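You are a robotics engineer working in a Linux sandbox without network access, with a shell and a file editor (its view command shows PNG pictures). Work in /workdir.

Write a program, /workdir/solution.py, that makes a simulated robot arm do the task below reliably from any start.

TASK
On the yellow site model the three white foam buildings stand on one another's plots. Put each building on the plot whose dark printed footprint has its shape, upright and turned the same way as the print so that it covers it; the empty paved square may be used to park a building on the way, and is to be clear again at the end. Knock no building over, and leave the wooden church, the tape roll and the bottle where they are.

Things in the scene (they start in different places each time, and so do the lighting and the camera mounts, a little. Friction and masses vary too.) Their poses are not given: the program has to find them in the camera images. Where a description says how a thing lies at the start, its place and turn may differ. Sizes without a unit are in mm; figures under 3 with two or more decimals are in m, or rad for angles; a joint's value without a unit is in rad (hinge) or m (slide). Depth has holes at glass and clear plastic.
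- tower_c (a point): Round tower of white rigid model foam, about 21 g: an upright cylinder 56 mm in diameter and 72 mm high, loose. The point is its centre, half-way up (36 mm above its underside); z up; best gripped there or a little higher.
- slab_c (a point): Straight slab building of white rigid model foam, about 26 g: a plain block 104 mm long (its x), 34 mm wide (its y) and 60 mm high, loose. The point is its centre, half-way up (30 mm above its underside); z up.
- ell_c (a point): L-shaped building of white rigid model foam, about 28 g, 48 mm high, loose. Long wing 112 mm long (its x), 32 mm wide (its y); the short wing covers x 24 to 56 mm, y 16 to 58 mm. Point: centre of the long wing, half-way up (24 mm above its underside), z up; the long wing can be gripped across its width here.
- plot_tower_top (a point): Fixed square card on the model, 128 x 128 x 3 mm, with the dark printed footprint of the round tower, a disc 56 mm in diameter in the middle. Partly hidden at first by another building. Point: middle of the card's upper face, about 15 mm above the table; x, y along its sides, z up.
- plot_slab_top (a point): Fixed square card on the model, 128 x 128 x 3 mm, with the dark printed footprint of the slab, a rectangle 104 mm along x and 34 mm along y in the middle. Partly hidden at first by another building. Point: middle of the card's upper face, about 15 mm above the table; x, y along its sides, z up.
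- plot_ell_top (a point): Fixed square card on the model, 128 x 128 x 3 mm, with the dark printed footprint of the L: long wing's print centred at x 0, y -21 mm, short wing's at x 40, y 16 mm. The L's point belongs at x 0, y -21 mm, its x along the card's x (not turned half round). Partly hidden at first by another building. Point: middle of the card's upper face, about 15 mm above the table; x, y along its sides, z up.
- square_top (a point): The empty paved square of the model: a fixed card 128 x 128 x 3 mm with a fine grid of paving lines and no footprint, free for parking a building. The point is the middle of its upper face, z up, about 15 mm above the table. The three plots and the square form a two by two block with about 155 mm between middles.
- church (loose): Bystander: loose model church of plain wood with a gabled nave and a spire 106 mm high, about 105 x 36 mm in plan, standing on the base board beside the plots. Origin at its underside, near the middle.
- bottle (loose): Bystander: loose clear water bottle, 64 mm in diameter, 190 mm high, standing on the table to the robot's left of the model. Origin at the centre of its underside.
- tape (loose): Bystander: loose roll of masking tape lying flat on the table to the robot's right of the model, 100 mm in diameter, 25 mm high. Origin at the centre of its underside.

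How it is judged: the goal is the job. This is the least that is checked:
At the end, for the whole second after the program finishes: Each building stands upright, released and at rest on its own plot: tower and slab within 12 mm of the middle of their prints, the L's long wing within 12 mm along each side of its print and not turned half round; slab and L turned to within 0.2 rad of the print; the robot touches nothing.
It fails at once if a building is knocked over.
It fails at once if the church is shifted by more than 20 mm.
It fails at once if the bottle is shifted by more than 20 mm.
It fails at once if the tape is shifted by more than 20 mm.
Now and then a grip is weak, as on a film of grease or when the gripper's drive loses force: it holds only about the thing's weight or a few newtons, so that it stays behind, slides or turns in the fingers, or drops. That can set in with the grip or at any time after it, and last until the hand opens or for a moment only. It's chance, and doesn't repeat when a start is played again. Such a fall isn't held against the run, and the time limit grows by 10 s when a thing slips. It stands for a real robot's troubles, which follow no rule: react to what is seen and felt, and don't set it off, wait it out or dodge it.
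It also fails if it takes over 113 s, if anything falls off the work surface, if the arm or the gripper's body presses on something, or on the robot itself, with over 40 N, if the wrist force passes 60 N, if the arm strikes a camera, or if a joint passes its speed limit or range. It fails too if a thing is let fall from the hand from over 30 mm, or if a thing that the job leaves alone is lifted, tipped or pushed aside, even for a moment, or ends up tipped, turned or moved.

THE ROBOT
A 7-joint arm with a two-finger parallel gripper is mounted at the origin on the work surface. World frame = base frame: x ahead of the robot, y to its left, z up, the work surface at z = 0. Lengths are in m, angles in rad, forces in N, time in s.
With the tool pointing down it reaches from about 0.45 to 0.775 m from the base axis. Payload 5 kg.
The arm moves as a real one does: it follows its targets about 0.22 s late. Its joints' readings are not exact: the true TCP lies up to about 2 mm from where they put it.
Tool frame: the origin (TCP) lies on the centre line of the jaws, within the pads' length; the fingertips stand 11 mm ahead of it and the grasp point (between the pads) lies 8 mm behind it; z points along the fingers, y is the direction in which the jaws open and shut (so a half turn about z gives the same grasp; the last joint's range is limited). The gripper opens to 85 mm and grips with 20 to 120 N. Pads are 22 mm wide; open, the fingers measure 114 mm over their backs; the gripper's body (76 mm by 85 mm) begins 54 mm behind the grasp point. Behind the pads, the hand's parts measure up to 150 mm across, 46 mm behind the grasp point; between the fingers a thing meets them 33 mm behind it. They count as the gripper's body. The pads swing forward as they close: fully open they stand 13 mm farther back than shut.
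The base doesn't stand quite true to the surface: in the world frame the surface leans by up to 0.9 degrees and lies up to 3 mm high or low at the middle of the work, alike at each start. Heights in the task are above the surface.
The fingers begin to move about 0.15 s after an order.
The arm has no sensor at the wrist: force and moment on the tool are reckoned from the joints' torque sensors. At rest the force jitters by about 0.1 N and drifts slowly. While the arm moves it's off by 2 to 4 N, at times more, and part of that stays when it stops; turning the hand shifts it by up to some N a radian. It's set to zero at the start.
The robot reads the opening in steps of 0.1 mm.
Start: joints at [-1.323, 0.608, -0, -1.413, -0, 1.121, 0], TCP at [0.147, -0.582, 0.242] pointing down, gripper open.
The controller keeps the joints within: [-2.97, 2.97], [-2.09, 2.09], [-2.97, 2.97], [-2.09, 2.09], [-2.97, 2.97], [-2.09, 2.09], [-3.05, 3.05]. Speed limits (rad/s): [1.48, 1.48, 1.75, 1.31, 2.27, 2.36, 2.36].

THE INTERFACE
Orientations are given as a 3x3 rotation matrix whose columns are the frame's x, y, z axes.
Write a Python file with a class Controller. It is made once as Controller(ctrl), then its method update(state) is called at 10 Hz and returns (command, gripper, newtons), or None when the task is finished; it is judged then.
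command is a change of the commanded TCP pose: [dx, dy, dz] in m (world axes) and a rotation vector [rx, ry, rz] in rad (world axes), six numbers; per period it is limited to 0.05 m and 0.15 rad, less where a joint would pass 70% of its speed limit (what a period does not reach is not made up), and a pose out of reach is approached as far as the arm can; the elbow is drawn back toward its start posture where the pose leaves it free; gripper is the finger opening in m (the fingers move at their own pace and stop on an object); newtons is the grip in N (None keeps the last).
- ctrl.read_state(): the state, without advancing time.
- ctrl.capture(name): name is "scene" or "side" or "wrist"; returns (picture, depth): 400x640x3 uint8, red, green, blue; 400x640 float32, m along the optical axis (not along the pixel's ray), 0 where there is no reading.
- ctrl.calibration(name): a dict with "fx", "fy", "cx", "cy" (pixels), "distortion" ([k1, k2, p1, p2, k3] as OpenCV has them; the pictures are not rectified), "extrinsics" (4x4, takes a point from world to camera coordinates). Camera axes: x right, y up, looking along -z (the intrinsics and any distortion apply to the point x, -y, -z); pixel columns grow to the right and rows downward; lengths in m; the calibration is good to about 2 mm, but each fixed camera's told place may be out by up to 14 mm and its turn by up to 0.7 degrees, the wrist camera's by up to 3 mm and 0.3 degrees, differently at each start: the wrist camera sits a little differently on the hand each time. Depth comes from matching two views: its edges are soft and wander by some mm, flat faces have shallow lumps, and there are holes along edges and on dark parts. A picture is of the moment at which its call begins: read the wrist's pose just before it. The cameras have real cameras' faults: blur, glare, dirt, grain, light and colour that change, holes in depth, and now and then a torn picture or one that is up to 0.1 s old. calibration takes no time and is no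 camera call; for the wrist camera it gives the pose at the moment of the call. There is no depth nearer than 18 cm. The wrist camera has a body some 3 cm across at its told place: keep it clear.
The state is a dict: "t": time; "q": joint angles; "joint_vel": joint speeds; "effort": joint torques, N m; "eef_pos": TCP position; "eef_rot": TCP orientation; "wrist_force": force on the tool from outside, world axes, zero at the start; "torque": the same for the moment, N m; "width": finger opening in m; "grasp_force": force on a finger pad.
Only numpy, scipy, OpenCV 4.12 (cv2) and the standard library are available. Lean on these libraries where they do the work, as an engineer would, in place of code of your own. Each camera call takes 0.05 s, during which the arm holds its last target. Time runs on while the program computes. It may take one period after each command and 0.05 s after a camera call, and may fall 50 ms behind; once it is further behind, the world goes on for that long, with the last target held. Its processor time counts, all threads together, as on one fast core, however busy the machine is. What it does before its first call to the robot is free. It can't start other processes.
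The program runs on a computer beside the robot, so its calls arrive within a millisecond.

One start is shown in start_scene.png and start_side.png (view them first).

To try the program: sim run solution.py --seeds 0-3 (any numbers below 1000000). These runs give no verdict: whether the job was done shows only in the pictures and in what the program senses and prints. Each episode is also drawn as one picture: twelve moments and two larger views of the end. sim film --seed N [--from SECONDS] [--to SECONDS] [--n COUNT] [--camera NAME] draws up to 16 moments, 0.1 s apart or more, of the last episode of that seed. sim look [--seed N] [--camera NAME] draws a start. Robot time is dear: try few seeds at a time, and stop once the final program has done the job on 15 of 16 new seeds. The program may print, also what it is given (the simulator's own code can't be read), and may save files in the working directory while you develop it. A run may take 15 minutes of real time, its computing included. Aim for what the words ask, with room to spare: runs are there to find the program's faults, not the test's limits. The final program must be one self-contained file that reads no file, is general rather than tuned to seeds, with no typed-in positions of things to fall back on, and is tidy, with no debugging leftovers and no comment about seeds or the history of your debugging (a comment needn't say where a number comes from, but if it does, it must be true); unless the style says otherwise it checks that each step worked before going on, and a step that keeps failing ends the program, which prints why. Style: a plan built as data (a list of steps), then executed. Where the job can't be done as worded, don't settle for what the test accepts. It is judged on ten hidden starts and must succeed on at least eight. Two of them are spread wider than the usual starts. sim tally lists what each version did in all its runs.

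View /workdir/start_scene.png

View /workdir/start_side.png

```bash
cd /workdir; ls -la; sim --help; sim run --help; sim look --help; sim film --help; nproc; python3 -V
```

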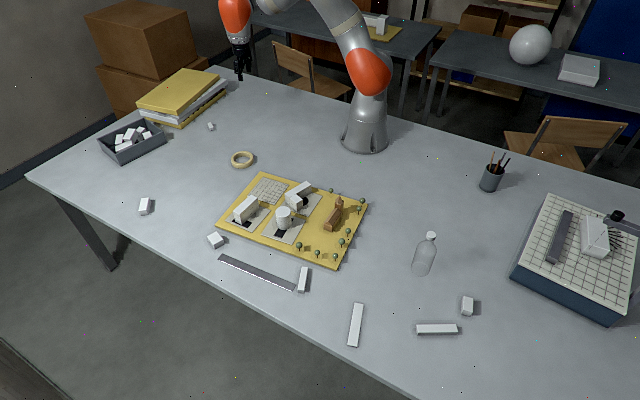

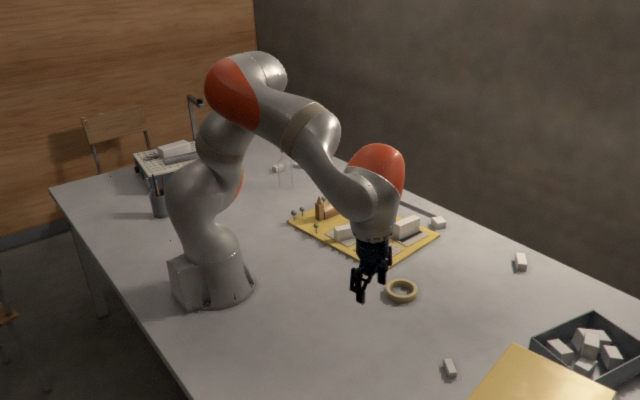

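```text
total 728
drwxr-xr-x  3 agent agent   4096 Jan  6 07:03 .
drwxr-xr-x 23 root  root    4096 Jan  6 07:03 ..
drwxr-xr-x  2 agent agent   4096 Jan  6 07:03 pics
-rw-r--r--  1 agent agent 408370 Jan  1  1970 start_scene.png
-rw-r--r--  1 agent agent 320614 Jan  1  1970 start_side.png
usage: sim [-h] {run,look,film,tally} ...

positional arguments:
  {run,look,film,tally}

options:
  -h, --help            show this help message and exit
usage: sim run [-h] [--seeds SEEDS] [--film] program

positional arguments:
  program

options:
  -h, --help     show this help message and exit
  --seeds SEEDS
  --film
usage: sim look [-h] [--seed SEED] [--camera CAMERA]

options:
  -h, --help       show this help message and exit
  --seed SEED
  --camera CAMERA
usage: sim film [-h] [--seed SEED] [--from START] [--to STOP] [--n N]
                [--camera CAMERA]

options:
  -h, --help       show this help message and exit
  --seed SEED
  --from START
  --to STOP
  --n N
  --camera CAMERA
4
Python 3.13.15
```

```bash
cd /workdir; mkdir -p dev; cat > dev/probe.py <<'E'
import numpy as np, cv2, pickle, time
from scipy.spatial.transform import Rotation as Rot
class Controller:
    def __init__(s, ctrl):
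        s.c=ctrl; s.g=s.run(); s.rec=[]
    def snap(s,n):
        st=s.c.read_state(); cal=s.c.calibration(n); im,d=s.c.capture(n)
        s.rec.append((n,st,cal,im,d))
    def run(s):
        st=s.c.read_state(); print(st)
        for n in ('scene','side','wrist'):
            s.snap(n); print(n,s.rec[-1][2])
        T=np.eye(4);T[:3,:3]=st['eef_rot'];T[:3,3]=st['eef_pos']
        print(np.linalg.inv(T)@np.linalg.inv(s.rec[-1][2]['extrinsics']))
        p=np.array(st['eef_pos']);R=np.array(st['eef_rot'])
        R0=R.copy()
        for tgt,yaw in (([0.4,-0.4,0.35],0.6),([0.55,0,0.35],1.32),([0.55,0,0.25],1.32)):
            Rt=Rot.from_rotvec([0,0,yaw]).as_matrix()@R0
            n=20
            dp=(np.array(tgt)-p)/n; dr=Rot.from_matrix(Rt@R.T).as_rotvec()/n
            for i in range(n): yield np.r_[dp,dr],0.085,None
            p=np.array(tgt);R=Rt
            for i in range(10): yield np.zeros(6),0.085,None
            st=s.c.read_state();print(st['t'],st['eef_pos'],st['q'],st['wrist_force'])
            s.snap('wrist')
        s.snap('scene');s.snap('side')
        pickle.dump(s.rec,open('/workdir/dev/probe.pkl','wb'))
    def update(s,st):
        return next(s.g,None)
E
sim run dev/probe.py --seeds 0; ls pics dev
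```

```text
seed 0: ran (10.7 s)
  peaks (forces smoothed over 0.04 s; joint_speed as a share of its limit): {'wrist_N': 1.76, 'joint_speed': 0.25}
  printed:
    {'t': 0.0, 'q': array([-1.32301230e+00,  6.07793254e-01,  2.34662756e-05, -1.41319494e+00,
            2.81238539e-08,  1.12056774e+00,  2.33534320e-05]), 'joint_vel': array([-0.00095246, -0.00024965, -0.00042849,  0.0002266 ,  0.00034258,
            0.00144336,  0.00025434]), 'effort': array([-1.58171321e-02, -5.76565507e+01, -4.07608620e-01,  2.40714236e+01,
           -6.52344987e-01, -2.37201569e-02,  4.83732022e-02]), 'eef_pos': array([ 0.14716653, -0.58167185,  0.24232696]), 'eef_rot': array([[ 2.45252289e-01, -9.69459290e-01,  2.20215194e-05],
           [-9.69459289e-01, -2.45252290e-01, -3.23022435e-05],
           [ 3.67165381e-05, -1.34267674e-05, -9.99999999e-01]]), 'wrist_force': array([0., 0., 0.]), 'torque': array([-0.00164018, -0.00106093, -0.00246709]), 'grasp_force': 0.0, 'width': 0.085412}
    scene {'fx': 366.18, 'fy': 366.23, 'cx': 321.49, 'cy': 195.12, 'distortion': array([-0.03299,  0.0374 ,  0.00034, -0.00014, -0.01302]), 'extrinsics': array([[-0.50609632,  0.86213034,  0.02444985,  0.19707572],
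           [-0.62631562, -0.38686014,  0.67680719,  0.30948382],
           [ 0.59295469,  0.3272163 ,  0.73575419, -1.79410139],
           [ 0.        ,  0.        ,  0.        ,  1.        ]])}
    side {'fx': 504.2222222222223, 'fy': 504.2222222222223, 'cx': 333.5, 'cy': 211.38888888888889, 'distortion': array([-0.0024,  0.    ,  0.    ,  0.    ,  0.    ]), 'extrinsics': array([[ 0.79276478, -0.60948477, -0.00723333, -0.38775004],
           [ 0.29134712,  0.36848197,  0.88280116, -0.22419759],
           [-0.53538851, -0.70196108,  0.46969116, -1.65610929],
           [ 0.        ,  0.        ,  0.        ,  1.        ]])}
    wrist {'fx': 362.90000000000003, 'fy': 361.9, 'cx': 312.55, 'cy': 201.76666666666665, 'distortion': array([-0.05149,  0.05464, -0.00058,  0.00043, -0.01781]), 'extrinsics': array([[-9.69627322e-01, -2.44586069e-01, -7.15580406e-04,
             2.24003187e-02],
           [ 2.33336033e-01, -9.24143071e-01, -3.02512612e-01,
            -5.34278392e-01],
           [ 7.33290719e-02, -2.93491465e-01,  9.53145114e-01,
            -5.61228324e-01],
           [ 0.00000000e+00,  0.00000000e+00,  0.00000000e+00,
             1.00000000e+00]])}
    [[-6.87110161e-04  9.53134173e-01  3.02547146e-01  7.90434042e-02]
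     [ 9.99999517e-01  4.42481120e-04  8.77106120e-04 -2.16527858e-02]
     [ 7.02128417e-04  3.02547602e-01 -9.53134018e-01 -1.30991956e-01]
     [ 0.00000000e+00  0.00000000e+00  0.00000000e+00  1.00000000e+00]]
    3.15 [ 0.39998814 -0.39999831  0.34997991] [-0.86713029  0.44183454  0.11767506 -1.38797341 -0.05192809  1.31479932
     -0.02450523] [-2.98826148 -0.66688386 -1.48835176]
    6.2 [5.49981474e-01 2.19817616e-05 3.49987953e-01] [-0.15262733  0.40973002  0.21246137 -1.44069779 -0.08725522  1.30042459
      0.06907174] [-6.02613905 -3.03690209 -0.92078636]
    9.25 [5.49985409e-01 1.80101321e-05 2.49996796e-01] [-0.04913257  0.49396385  0.06761864 -1.57700273 -0.03647722  1.07187675
      0.03087723] [-6.44389895 -2.65094109  0.25795058]
seed 0 drawn, picture: /workdir/pics/film_1_0.png
1 run
dev:
probe.pkl
probe.py

pics:
film_1_0.png
```

```bash
cd /workdir; cat > dev/v.py <<'E'
import pickle,cv2,numpy as np
r=pickle.load(open('dev/probe.pkl','rb'))
rows=[]
for n,st,cal,im,d in [r[0],r[4],r[5]]:
    lo,hi=np.percentile(d[d>0],[2,90])
    dv=cv2.applyColorMap(np.clip((d-lo)/(hi-lo)*255,0,255).astype('u1'),cv2.COLORMAP_TURBO);dv[d==0]=0
    rows.append(np.hstack([im[...,::-1],dv]))
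cv2.imwrite('dev/a.png',np.vstack(rows))
E
python3 dev/v.py
```

View /workdir/dev/a.png

View /workdir/pics/film_1_0.png

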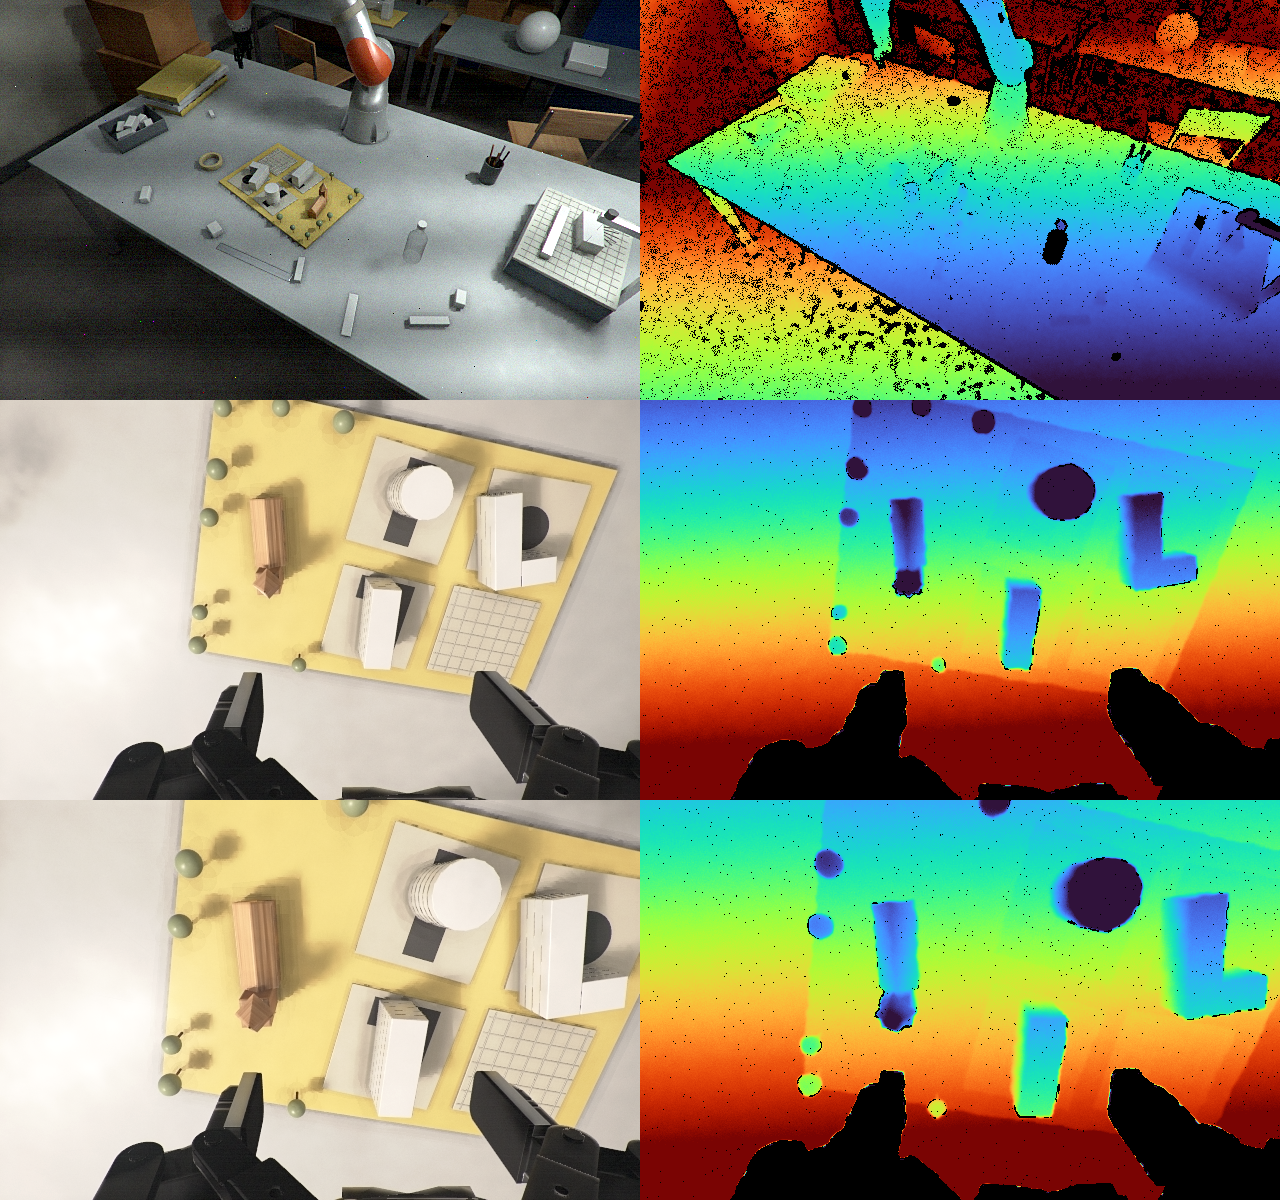

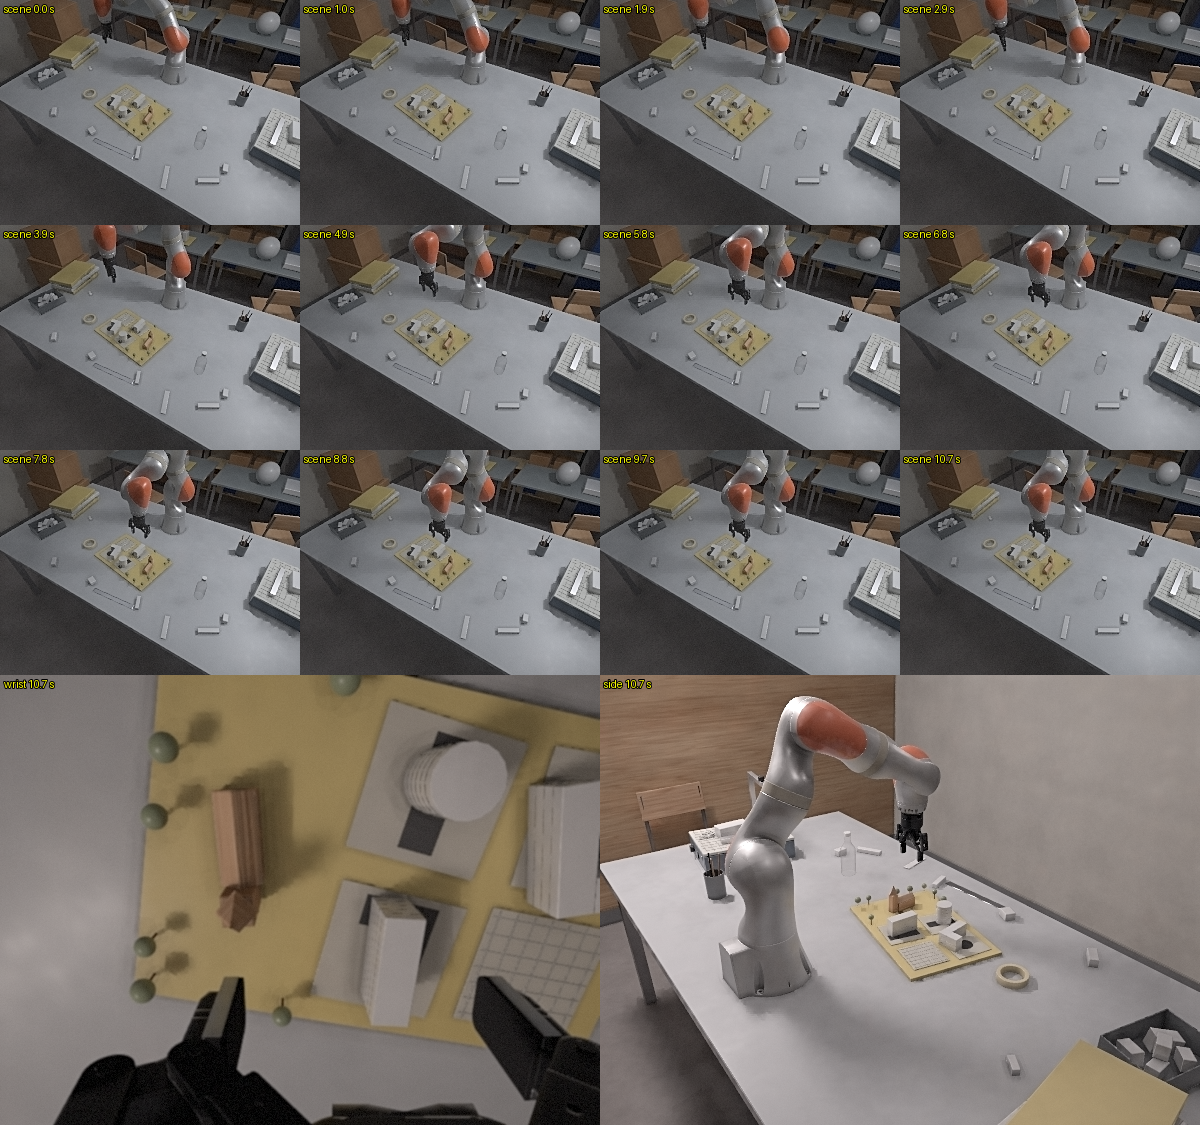

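```bash
cd /workdir; for s in 1 2 3 4 5 6 7 8 9 10 11 12; do sim look --seed $s --camera scene; done; ls pics; python3 -c "
import cv2,glob
print([cv2.imread(f).shape for f in glob.glob('pics/*')])"
```

```text
picture: /workdir/pics/look_1.png
picture: /workdir/pics/look_2.png
picture: /workdir/pics/look_3.png
picture: /workdir/pics/look_4.png
picture: /workdir/pics/look_5.png
picture: /workdir/pics/look_6.png
picture: /workdir/pics/look_7.png
picture: /workdir/pics/look_8.png
picture: /workdir/pics/look_9.png
picture: /workdir/pics/look_10.png
picture: /workdir/pics/look_11.png
picture: /workdir/pics/look_12.png
film_1_0.png
look_1.png
look_10.png
look_11.png
look_12.png
look_2.png
look_3.png
look_4.png
look_5.png
look_6.png
look_7.png
look_8.png
look_9.png
[(400, 640, 3), (1125, 1200, 3), (400, 640, 3), (400, 640, 3), (400, 640, 3), (400, 640, 3), (400, 640, 3), (400, 640, 3), (400, 640, 3), (400, 640, 3), (400, 640, 3), (400, 640, 3), (400, 640, 3)]
```

```bash
cd /workdir; python3 -c "
import cv2,numpy as np
ims=[cv2.resize(cv2.imread(f'pics/look_{s}.png')[110:310,170:470],None,fx=1.6,fy=1.6,interpolation=cv2.INTER_CUBIC) for s in range(1,13)]
cv2.imwrite('dev/a.png',np.vstack([np.hstack(ims[i:i+3]) for i in range(0,12,3)]))"
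```

View /workdir/dev/a.png

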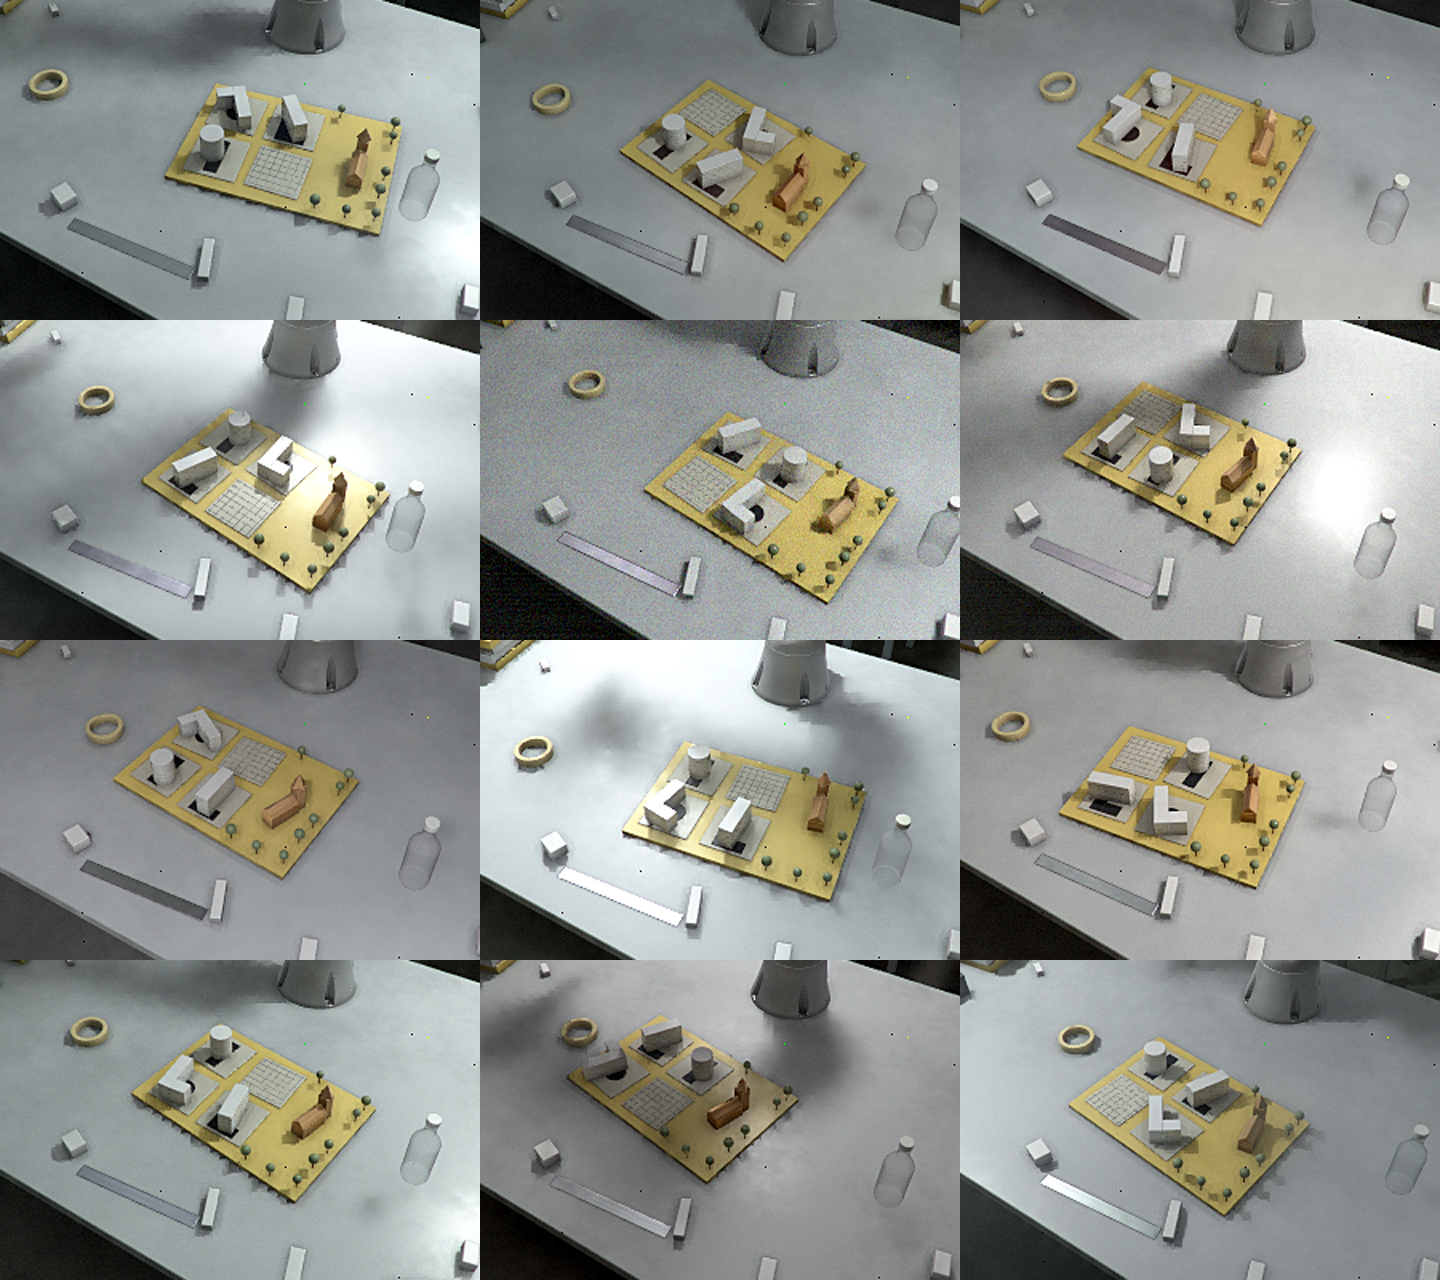

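```bash
cd /workdir; cat > dev/probe2.py <<'E'
import numpy as np, cv2, pickle, time, glob
from scipy.spatial.transform import Rotation as Rot
def down(y): return np.array([[np.cos(y),np.sin(y),0],[np.sin(y),-np.cos(y),0],[0,0,-1.]])
def cloud(cal,d):
    K=np.array([[cal['fx'],0,cal['cx']],[0,cal['fy'],cal['cy']],[0,0,1]])
    uv=np.mgrid[:400,:640][::-1].reshape(2,-1).T.astype('f4')
    n=cv2.undistortPoints(uv[:,None],K,np.array(cal['distortion']))[:,0]
    T=np.linalg.inv(cal['extrinsics'])
    r=np.c_[n[:,0],-n[:,1],-np.ones(len(n))]@T[:3,:3].T
    return (T[:3,3]+r*d.reshape(-1,1)).reshape(400,640,3)
class Controller:
    def __init__(s, ctrl):
        s.c=ctrl; s.g=s.run(); s.rec=[]
    def snap(s,n):
        st=s.c.read_state(); cal=s.c.calibration(n); im,d=s.c.capture(n)
        s.rec.append((n,st,cal,im,d)); return cal,im,d
    def run(s):
        st=s.c.read_state()
        cal,im,d=s.snap('scene'); s.snap('side')
        P=cloud(cal,d); h=cv2.cvtColor(cv2.GaussianBlur(im,(5,5),0),cv2.COLOR_RGB2HSV)
        m=(h[...,0]>17)&(h[...,0]<38)&(h[...,1]>70)&(d>0)&(abs(P[...,2])<.05)&(P[...,0]>.3)&(abs(P[...,1])<.45)
        n,l,stt,_=cv2.connectedComponentsWithStats(m.astype('u1'))
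        q=P[l==1+stt[1:,4].argmax()][:,:2].astype('f4')
        rect=cv2.minAreaRect(q);print(rect); c=np.array(rect[0])
        p=np.array(st['eef_pos']);R=np.array(st['eef_rot'])
        b=c+[0,-.08]
        for tgt,yaw,n in (([0.45,-0.35,0.37],-.6,12),([c[0],c[1],0.38],0,14),([b[0],b[1],0.32],0,8),([b[0],b[1],0.32],1.2,12)):
            Rt=down(yaw)
            dp=(np.array(tgt)-p)/n; dr=Rot.from_matrix(Rt@R.T).as_rotvec()/n
            for i in range(n): yield np.r_[dp,dr],0.085,None
            p=np.array(tgt);R=Rt
            if yaw==-.6: continue
            e=[]
            for i in range(7):
                yield np.zeros(6),0.085,None
                st=s.c.read_state(); e.append(np.linalg.norm(st['eef_pos']-p)*1e3)
            print(st['t'],np.round(e,1),st['q'].round(2))
            s.snap('wrist')
        k=len(glob.glob('/workdir/dev/s_*.pkl'))
        pickle.dump(s.rec,open('/workdir/dev/s_%d.pkl'%int(c[0]*1e5),'wb'))
    def update(s,st):
        return next(s.g,None)
E
sim run dev/probe2.py --seeds 1,4,5,8,11,12; ls dev
```

```text
seed 1: ran (8.25 s)
  peaks (forces smoothed over 0.04 s; joint_speed as a share of its limit): {'wrist_N': 3.03, 'joint_speed': 0.47}
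  printed:
    ((0.4808807075023651, 0.17337262630462646), (0.35966411232948303, 0.49992191791534424), 10.11944580078125)
    3.4 [44.  20.6  9.   3.9  1.6  0.7  0.3] [ 0.05  0.31  0.39 -1.51 -0.12  1.34  0.44]
    4.95 [14.5  6.7  3.   1.3  0.5  0.2  0.1] [ 0.04  0.3   0.19 -1.67 -0.06  1.18  0.24]
    6.9 [0. 0. 0. 0. 0. 0. 0.] [ 0.01  0.3   0.22 -1.67 -0.07  1.18 -0.95]
seed 4: ran (8.25 s)
  peaks (forces smoothed over 0.04 s; joint_speed as a share of its limit): {'wrist_N': 2.93, 'joint_speed': 0.45}
  printed:
    ((0.5329757928848267, 0.14907307922840118), (0.5107924342155457, 0.3459554612636566), 79.8211441040039)
    3.4 [42.4 19.8  8.7  3.7  1.6  0.7  0.3] [ 0.03  0.41  0.34 -1.38 -0.14  1.38  0.37]
    4.95 [14.5  6.7  3.   1.3  0.5  0.2  0.1] [ 0.    0.4   0.17 -1.53 -0.07  1.22  0.18]
    6.9 [0.  0.1 0.  0.  0.  0.  0. ] [-0.05  0.41  0.24 -1.53 -0.1   1.22 -0.99]
seed 5: ran (8.25 s)
  peaks (forces smoothed over 0.04 s; joint_speed as a share of its limit): {'wrist_N': 3.09, 'joint_speed': 0.48}
  printed:
    ((0.5376472473144531, 0.18090800940990448), (0.508647620677948, 0.35957837104797363), 85.40640258789062)
    3.4 [45.1 21.1  9.2  4.   1.7  0.7  0.3] [ 0.09  0.44  0.35 -1.33 -0.15  1.39  0.43]
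    4.95 [14.5  6.7  3.   1.3  0.5  0.2  0.1] [ 0.06  0.42  0.18 -1.5  -0.08  1.23  0.24]
    6.9 [0. 0. 0. 0. 0. 0. 0.] [ 0.01  0.43  0.24 -1.5  -0.11  1.23 -0.93]
seed 8: ran (8.25 s)
  peaks (forces smoothed over 0.04 s; joint_speed as a share of its limit): {'wrist_N': 2.83, 'joint_speed': 0.43}
  printed:
    ((0.5489746332168579, 0.1312602311372757), (0.3497336208820343, 0.49136462807655334), 6.259512424468994)
    3.4 [41.1 19.2  8.4  3.6  1.5  0.6  0.3] [ 0.01  0.44  0.33 -1.34 -0.14  1.39  0.34]
    4.95 [14.5  6.7  3.   1.3  0.5  0.2  0.1] [-0.03  0.43  0.16 -1.48 -0.07  1.23  0.15]
    6.9 [0.  0.1 0.  0.  0.  0.  0. ] [-0.08  0.44  0.24 -1.48 -0.11  1.23 -1.03]
seed 11: ran (8.25 s)
  peaks (forces smoothed over 0.04 s; joint_speed as a share of its limit): {'wrist_N': 2.8, 'joint_speed': 0.41}
  printed:
    ((0.5101920962333679, -0.0723825991153717), (0.5079746842384338, 0.3400576114654541), 79.62598419189453)
    3.4 [23.6 11.   4.8  2.1  0.9  0.4  0.2] [-0.35  0.31  0.27 -1.5  -0.09  1.34 -0.07]
    4.95 [14.5  6.7  3.   1.3  0.5  0.2  0.1] [-0.38  0.39  0.13 -1.54 -0.05  1.21 -0.25]
    6.9 [0.  0.  0.  0.  0.  0.1 0. ] [-0.45  0.39  0.21 -1.54 -0.09  1.21 -1.42]
seed 12: ran (8.25 s)
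  peaks (forces smoothed over 0.04 s; joint_speed as a share of its limit): {'wrist_N': 2.8, 'joint_speed': 0.41}
  printed:
    ((0.5617006421089172, 0.017543673515319824), (0.5081637501716614, 0.34657925367355347), 81.61312103271484)
    3.4 [32.  14.9  6.6  2.8  1.2  0.5  0.2] [-0.17  0.43  0.29 -1.35 -0.12  1.38  0.12]
    4.95 [14.5  6.7  3.   1.3  0.5  0.2  0.1] [-0.21  0.46  0.14 -1.44 -0.07  1.25 -0.06]
    6.9 [0. 0. 0. 0. 0. 0. 0.] [-0.27  0.47  0.23 -1.44 -0.11  1.25 -1.23]
seed 1 drawn, picture: /workdir/pics/film_7_1.png
seed 4 drawn, picture: /workdir/pics/film_7_4.png
seed 5 drawn, picture: /workdir/pics/film_7_5.png
seed 8 drawn, picture: /workdir/pics/film_7_8.png
seed 11 drawn, picture: /workdir/pics/film_7_11.png
seed 12 drawn, picture: /workdir/pics/film_7_12.png
6 run
a.png
probe.pkl
probe.py
probe2.py
s_48088.pkl
s_51019.pkl
s_53297.pkl
s_53764.pkl
s_54897.pkl
s_56170.pkl
v.py
```

```bash
cd /workdir; python3 -c "
import cv2,numpy as np,glob,pickle
rows=[]
for f in sorted(glob.glob('dev/s_*.pkl')):
    r=pickle.load(open(f,'rb'))
    rows.append(np.hstack([x[3][...,::-1] for x in r[2:]]))
cv2.imwrite('dev/a.png',cv2.resize(np.vstack(rows),None,fx=.8,fy=.8,interpolation=cv2.INTER_AREA))"
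```

View /workdir/dev/a.png

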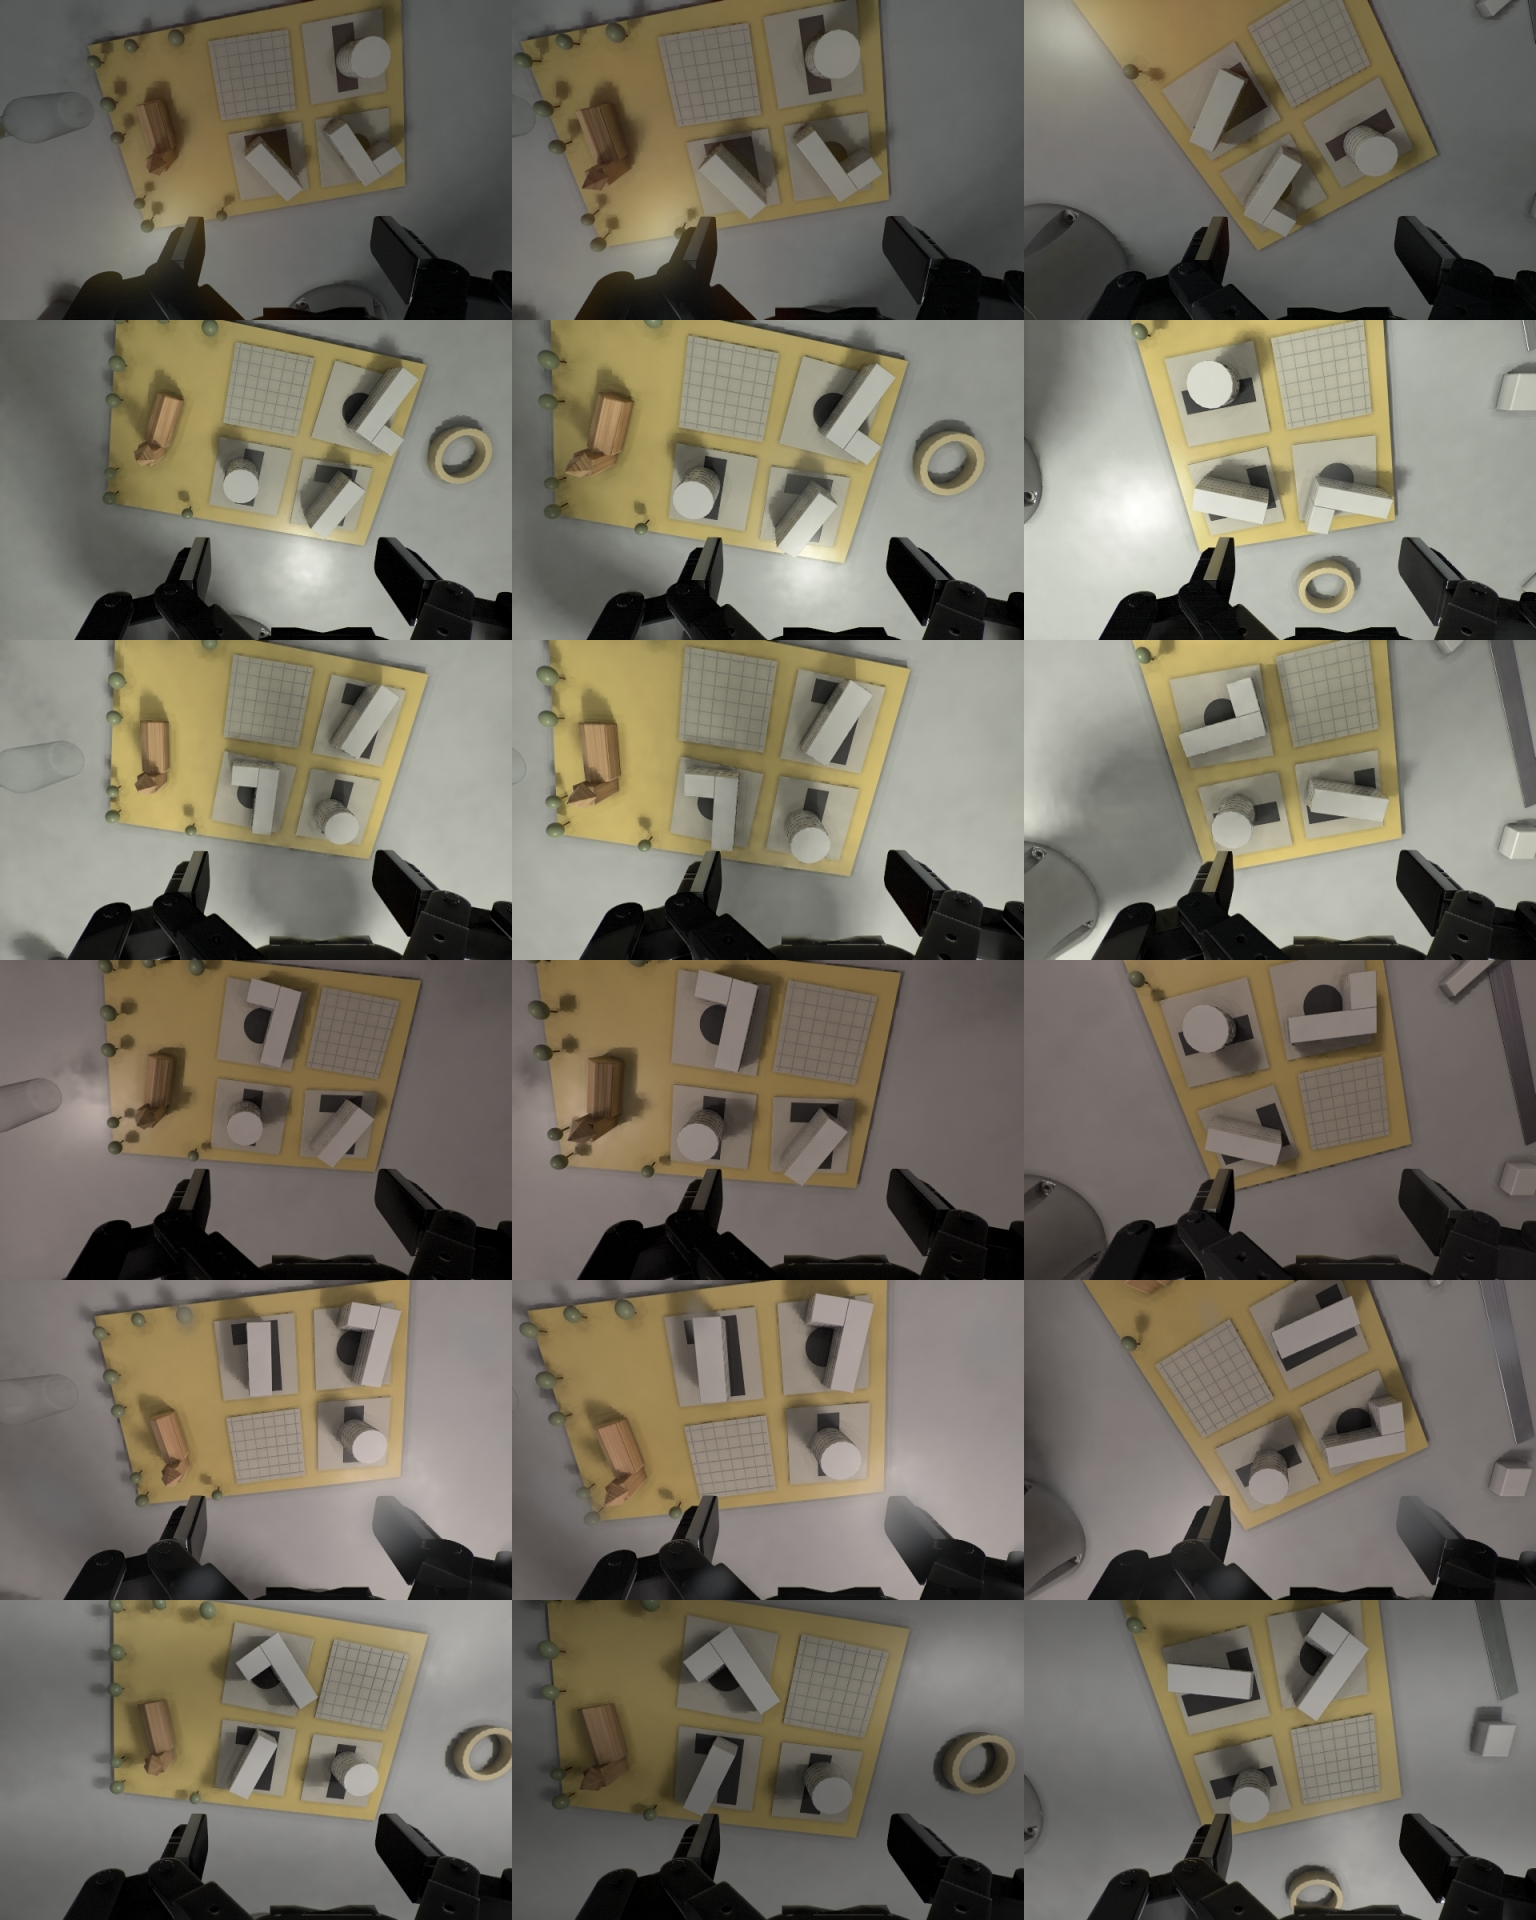

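```bash
cd /workdir; cat > dev/o.py <<'E'
import cv2,numpy as np,glob,pickle,sys
sys.path.insert(0,'dev')
from probe2 import cloud
rows=[]
for f in sorted(glob.glob('dev/s_*.pkl')):
    r=pickle.load(open(f,'rb')); row=[]
    c=np.array(r[3][1]['eef_pos'][:2])
    for k in (3,4):
        n,st,cal,im,d=r[k]
        P=cloud(cal,d); h=cv2.cvtColor(cv2.GaussianBlur(im,(5,5),0),cv2.COLOR_RGB2HSV)
        m=(h[...,0]>15)&(h[...,0]<38)&(h[...,1]>90)&(d>0)&(abs(P[...,2])<.03)
        Q=P[m];A=np.c_[Q[:,:2]-c,np.ones(len(Q))];w=np.ones(len(Q),bool)
        for i in range(4):
            co=np.linalg.lstsq(A[w],Q[w,2],rcond=None)[0];res=Q[:,2]-A@co;w=abs(res)<.003
        print(f,k,co.round(4),res[w].std().round(5))
        H=P[...,2]-(P[...,:2]-c)@co[:2]-co[2]
        ij=np.round((P[...,:2]-c)*1000/1.5+128).astype(int);ok=(d>0)&(ij>=0).all(-1)&(ij<256).all(-1)
        hm=np.full((256,256),-1.);np.maximum.at(hm,(ij[ok][:,0],ij[ok][:,1]),H[ok])
        v=cv2.applyColorMap(np.clip((hm+.005)/.09*255,0,255).astype('u1'),cv2.COLORMAP_TURBO);v[hm<-.5]=0
        row.append(cv2.resize(v,(384,384),interpolation=0))
        g=np.mgrid[:384,:384].transpose(1,2,0)*.001-.192
        W=np.dstack([g+c,g@co[:2]+co[2]+.003]).reshape(-1,3)
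        X=(W@cal['extrinsics'][:3,:3].T+cal['extrinsics'][:3,3])*[1,-1,-1]
        K=np.array([[cal['fx'],0,cal['cx']],[0,cal['fy'],cal['cy']],[0,0,1]])
        uv=cv2.projectPoints(X,np.zeros(3),np.zeros(3),K,cal['distortion'])[0].reshape(384,384,2).astype('f4')
        o=cv2.remap(im,uv,None,1); hh=cv2.remap(np.where(d>0,H,0).astype('f4'),uv,None,0)
        o=np.clip(o*(200/np.percentile(o,90)),0,255).astype('u1'); o[hh>.009]=(255,0,255)
        row.append(o[...,::-1])
    rows.append(np.hstack(row))
cv2.imwrite('dev/a.png',np.vstack(rows[:4]))
E
python3 dev/o.py
```

View /workdir/dev/a.png

```text
dev/s_48088.pkl 3 [-0.0041  0.0148  0.0132] 0.00093
dev/s_48088.pkl 4 [-0.0051  0.0123  0.0132] 0.00093
dev/s_51019.pkl 3 [-0.0028  0.0087  0.008 ] 0.00092
dev/s_51019.pkl 4 [0.0012 0.0099 0.008 ] 0.00092
dev/s_53297.pkl 3 [-0.0041  0.0146  0.0108] 0.00092
dev/s_53297.pkl 4 [-0.0052  0.0121  0.0107] 0.00092
dev/s_53764.pkl 3 [-0.0027  0.013   0.0123] 0.00094
dev/s_53764.pkl 4 [-0.0025  0.0133  0.0123] 0.00096
dev/s_54897.pkl 3 [-0.0033  0.0107  0.0133] 0.00092
dev/s_54897.pkl 4 [-0.0011  0.0111  0.0134] 0.00093
dev/s_56170.pkl 3 [-0.0026  0.0154  0.0147] 0.00091
dev/s_56170.pkl 4 [-0.0057  0.0127  0.0147] 0.0009
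```

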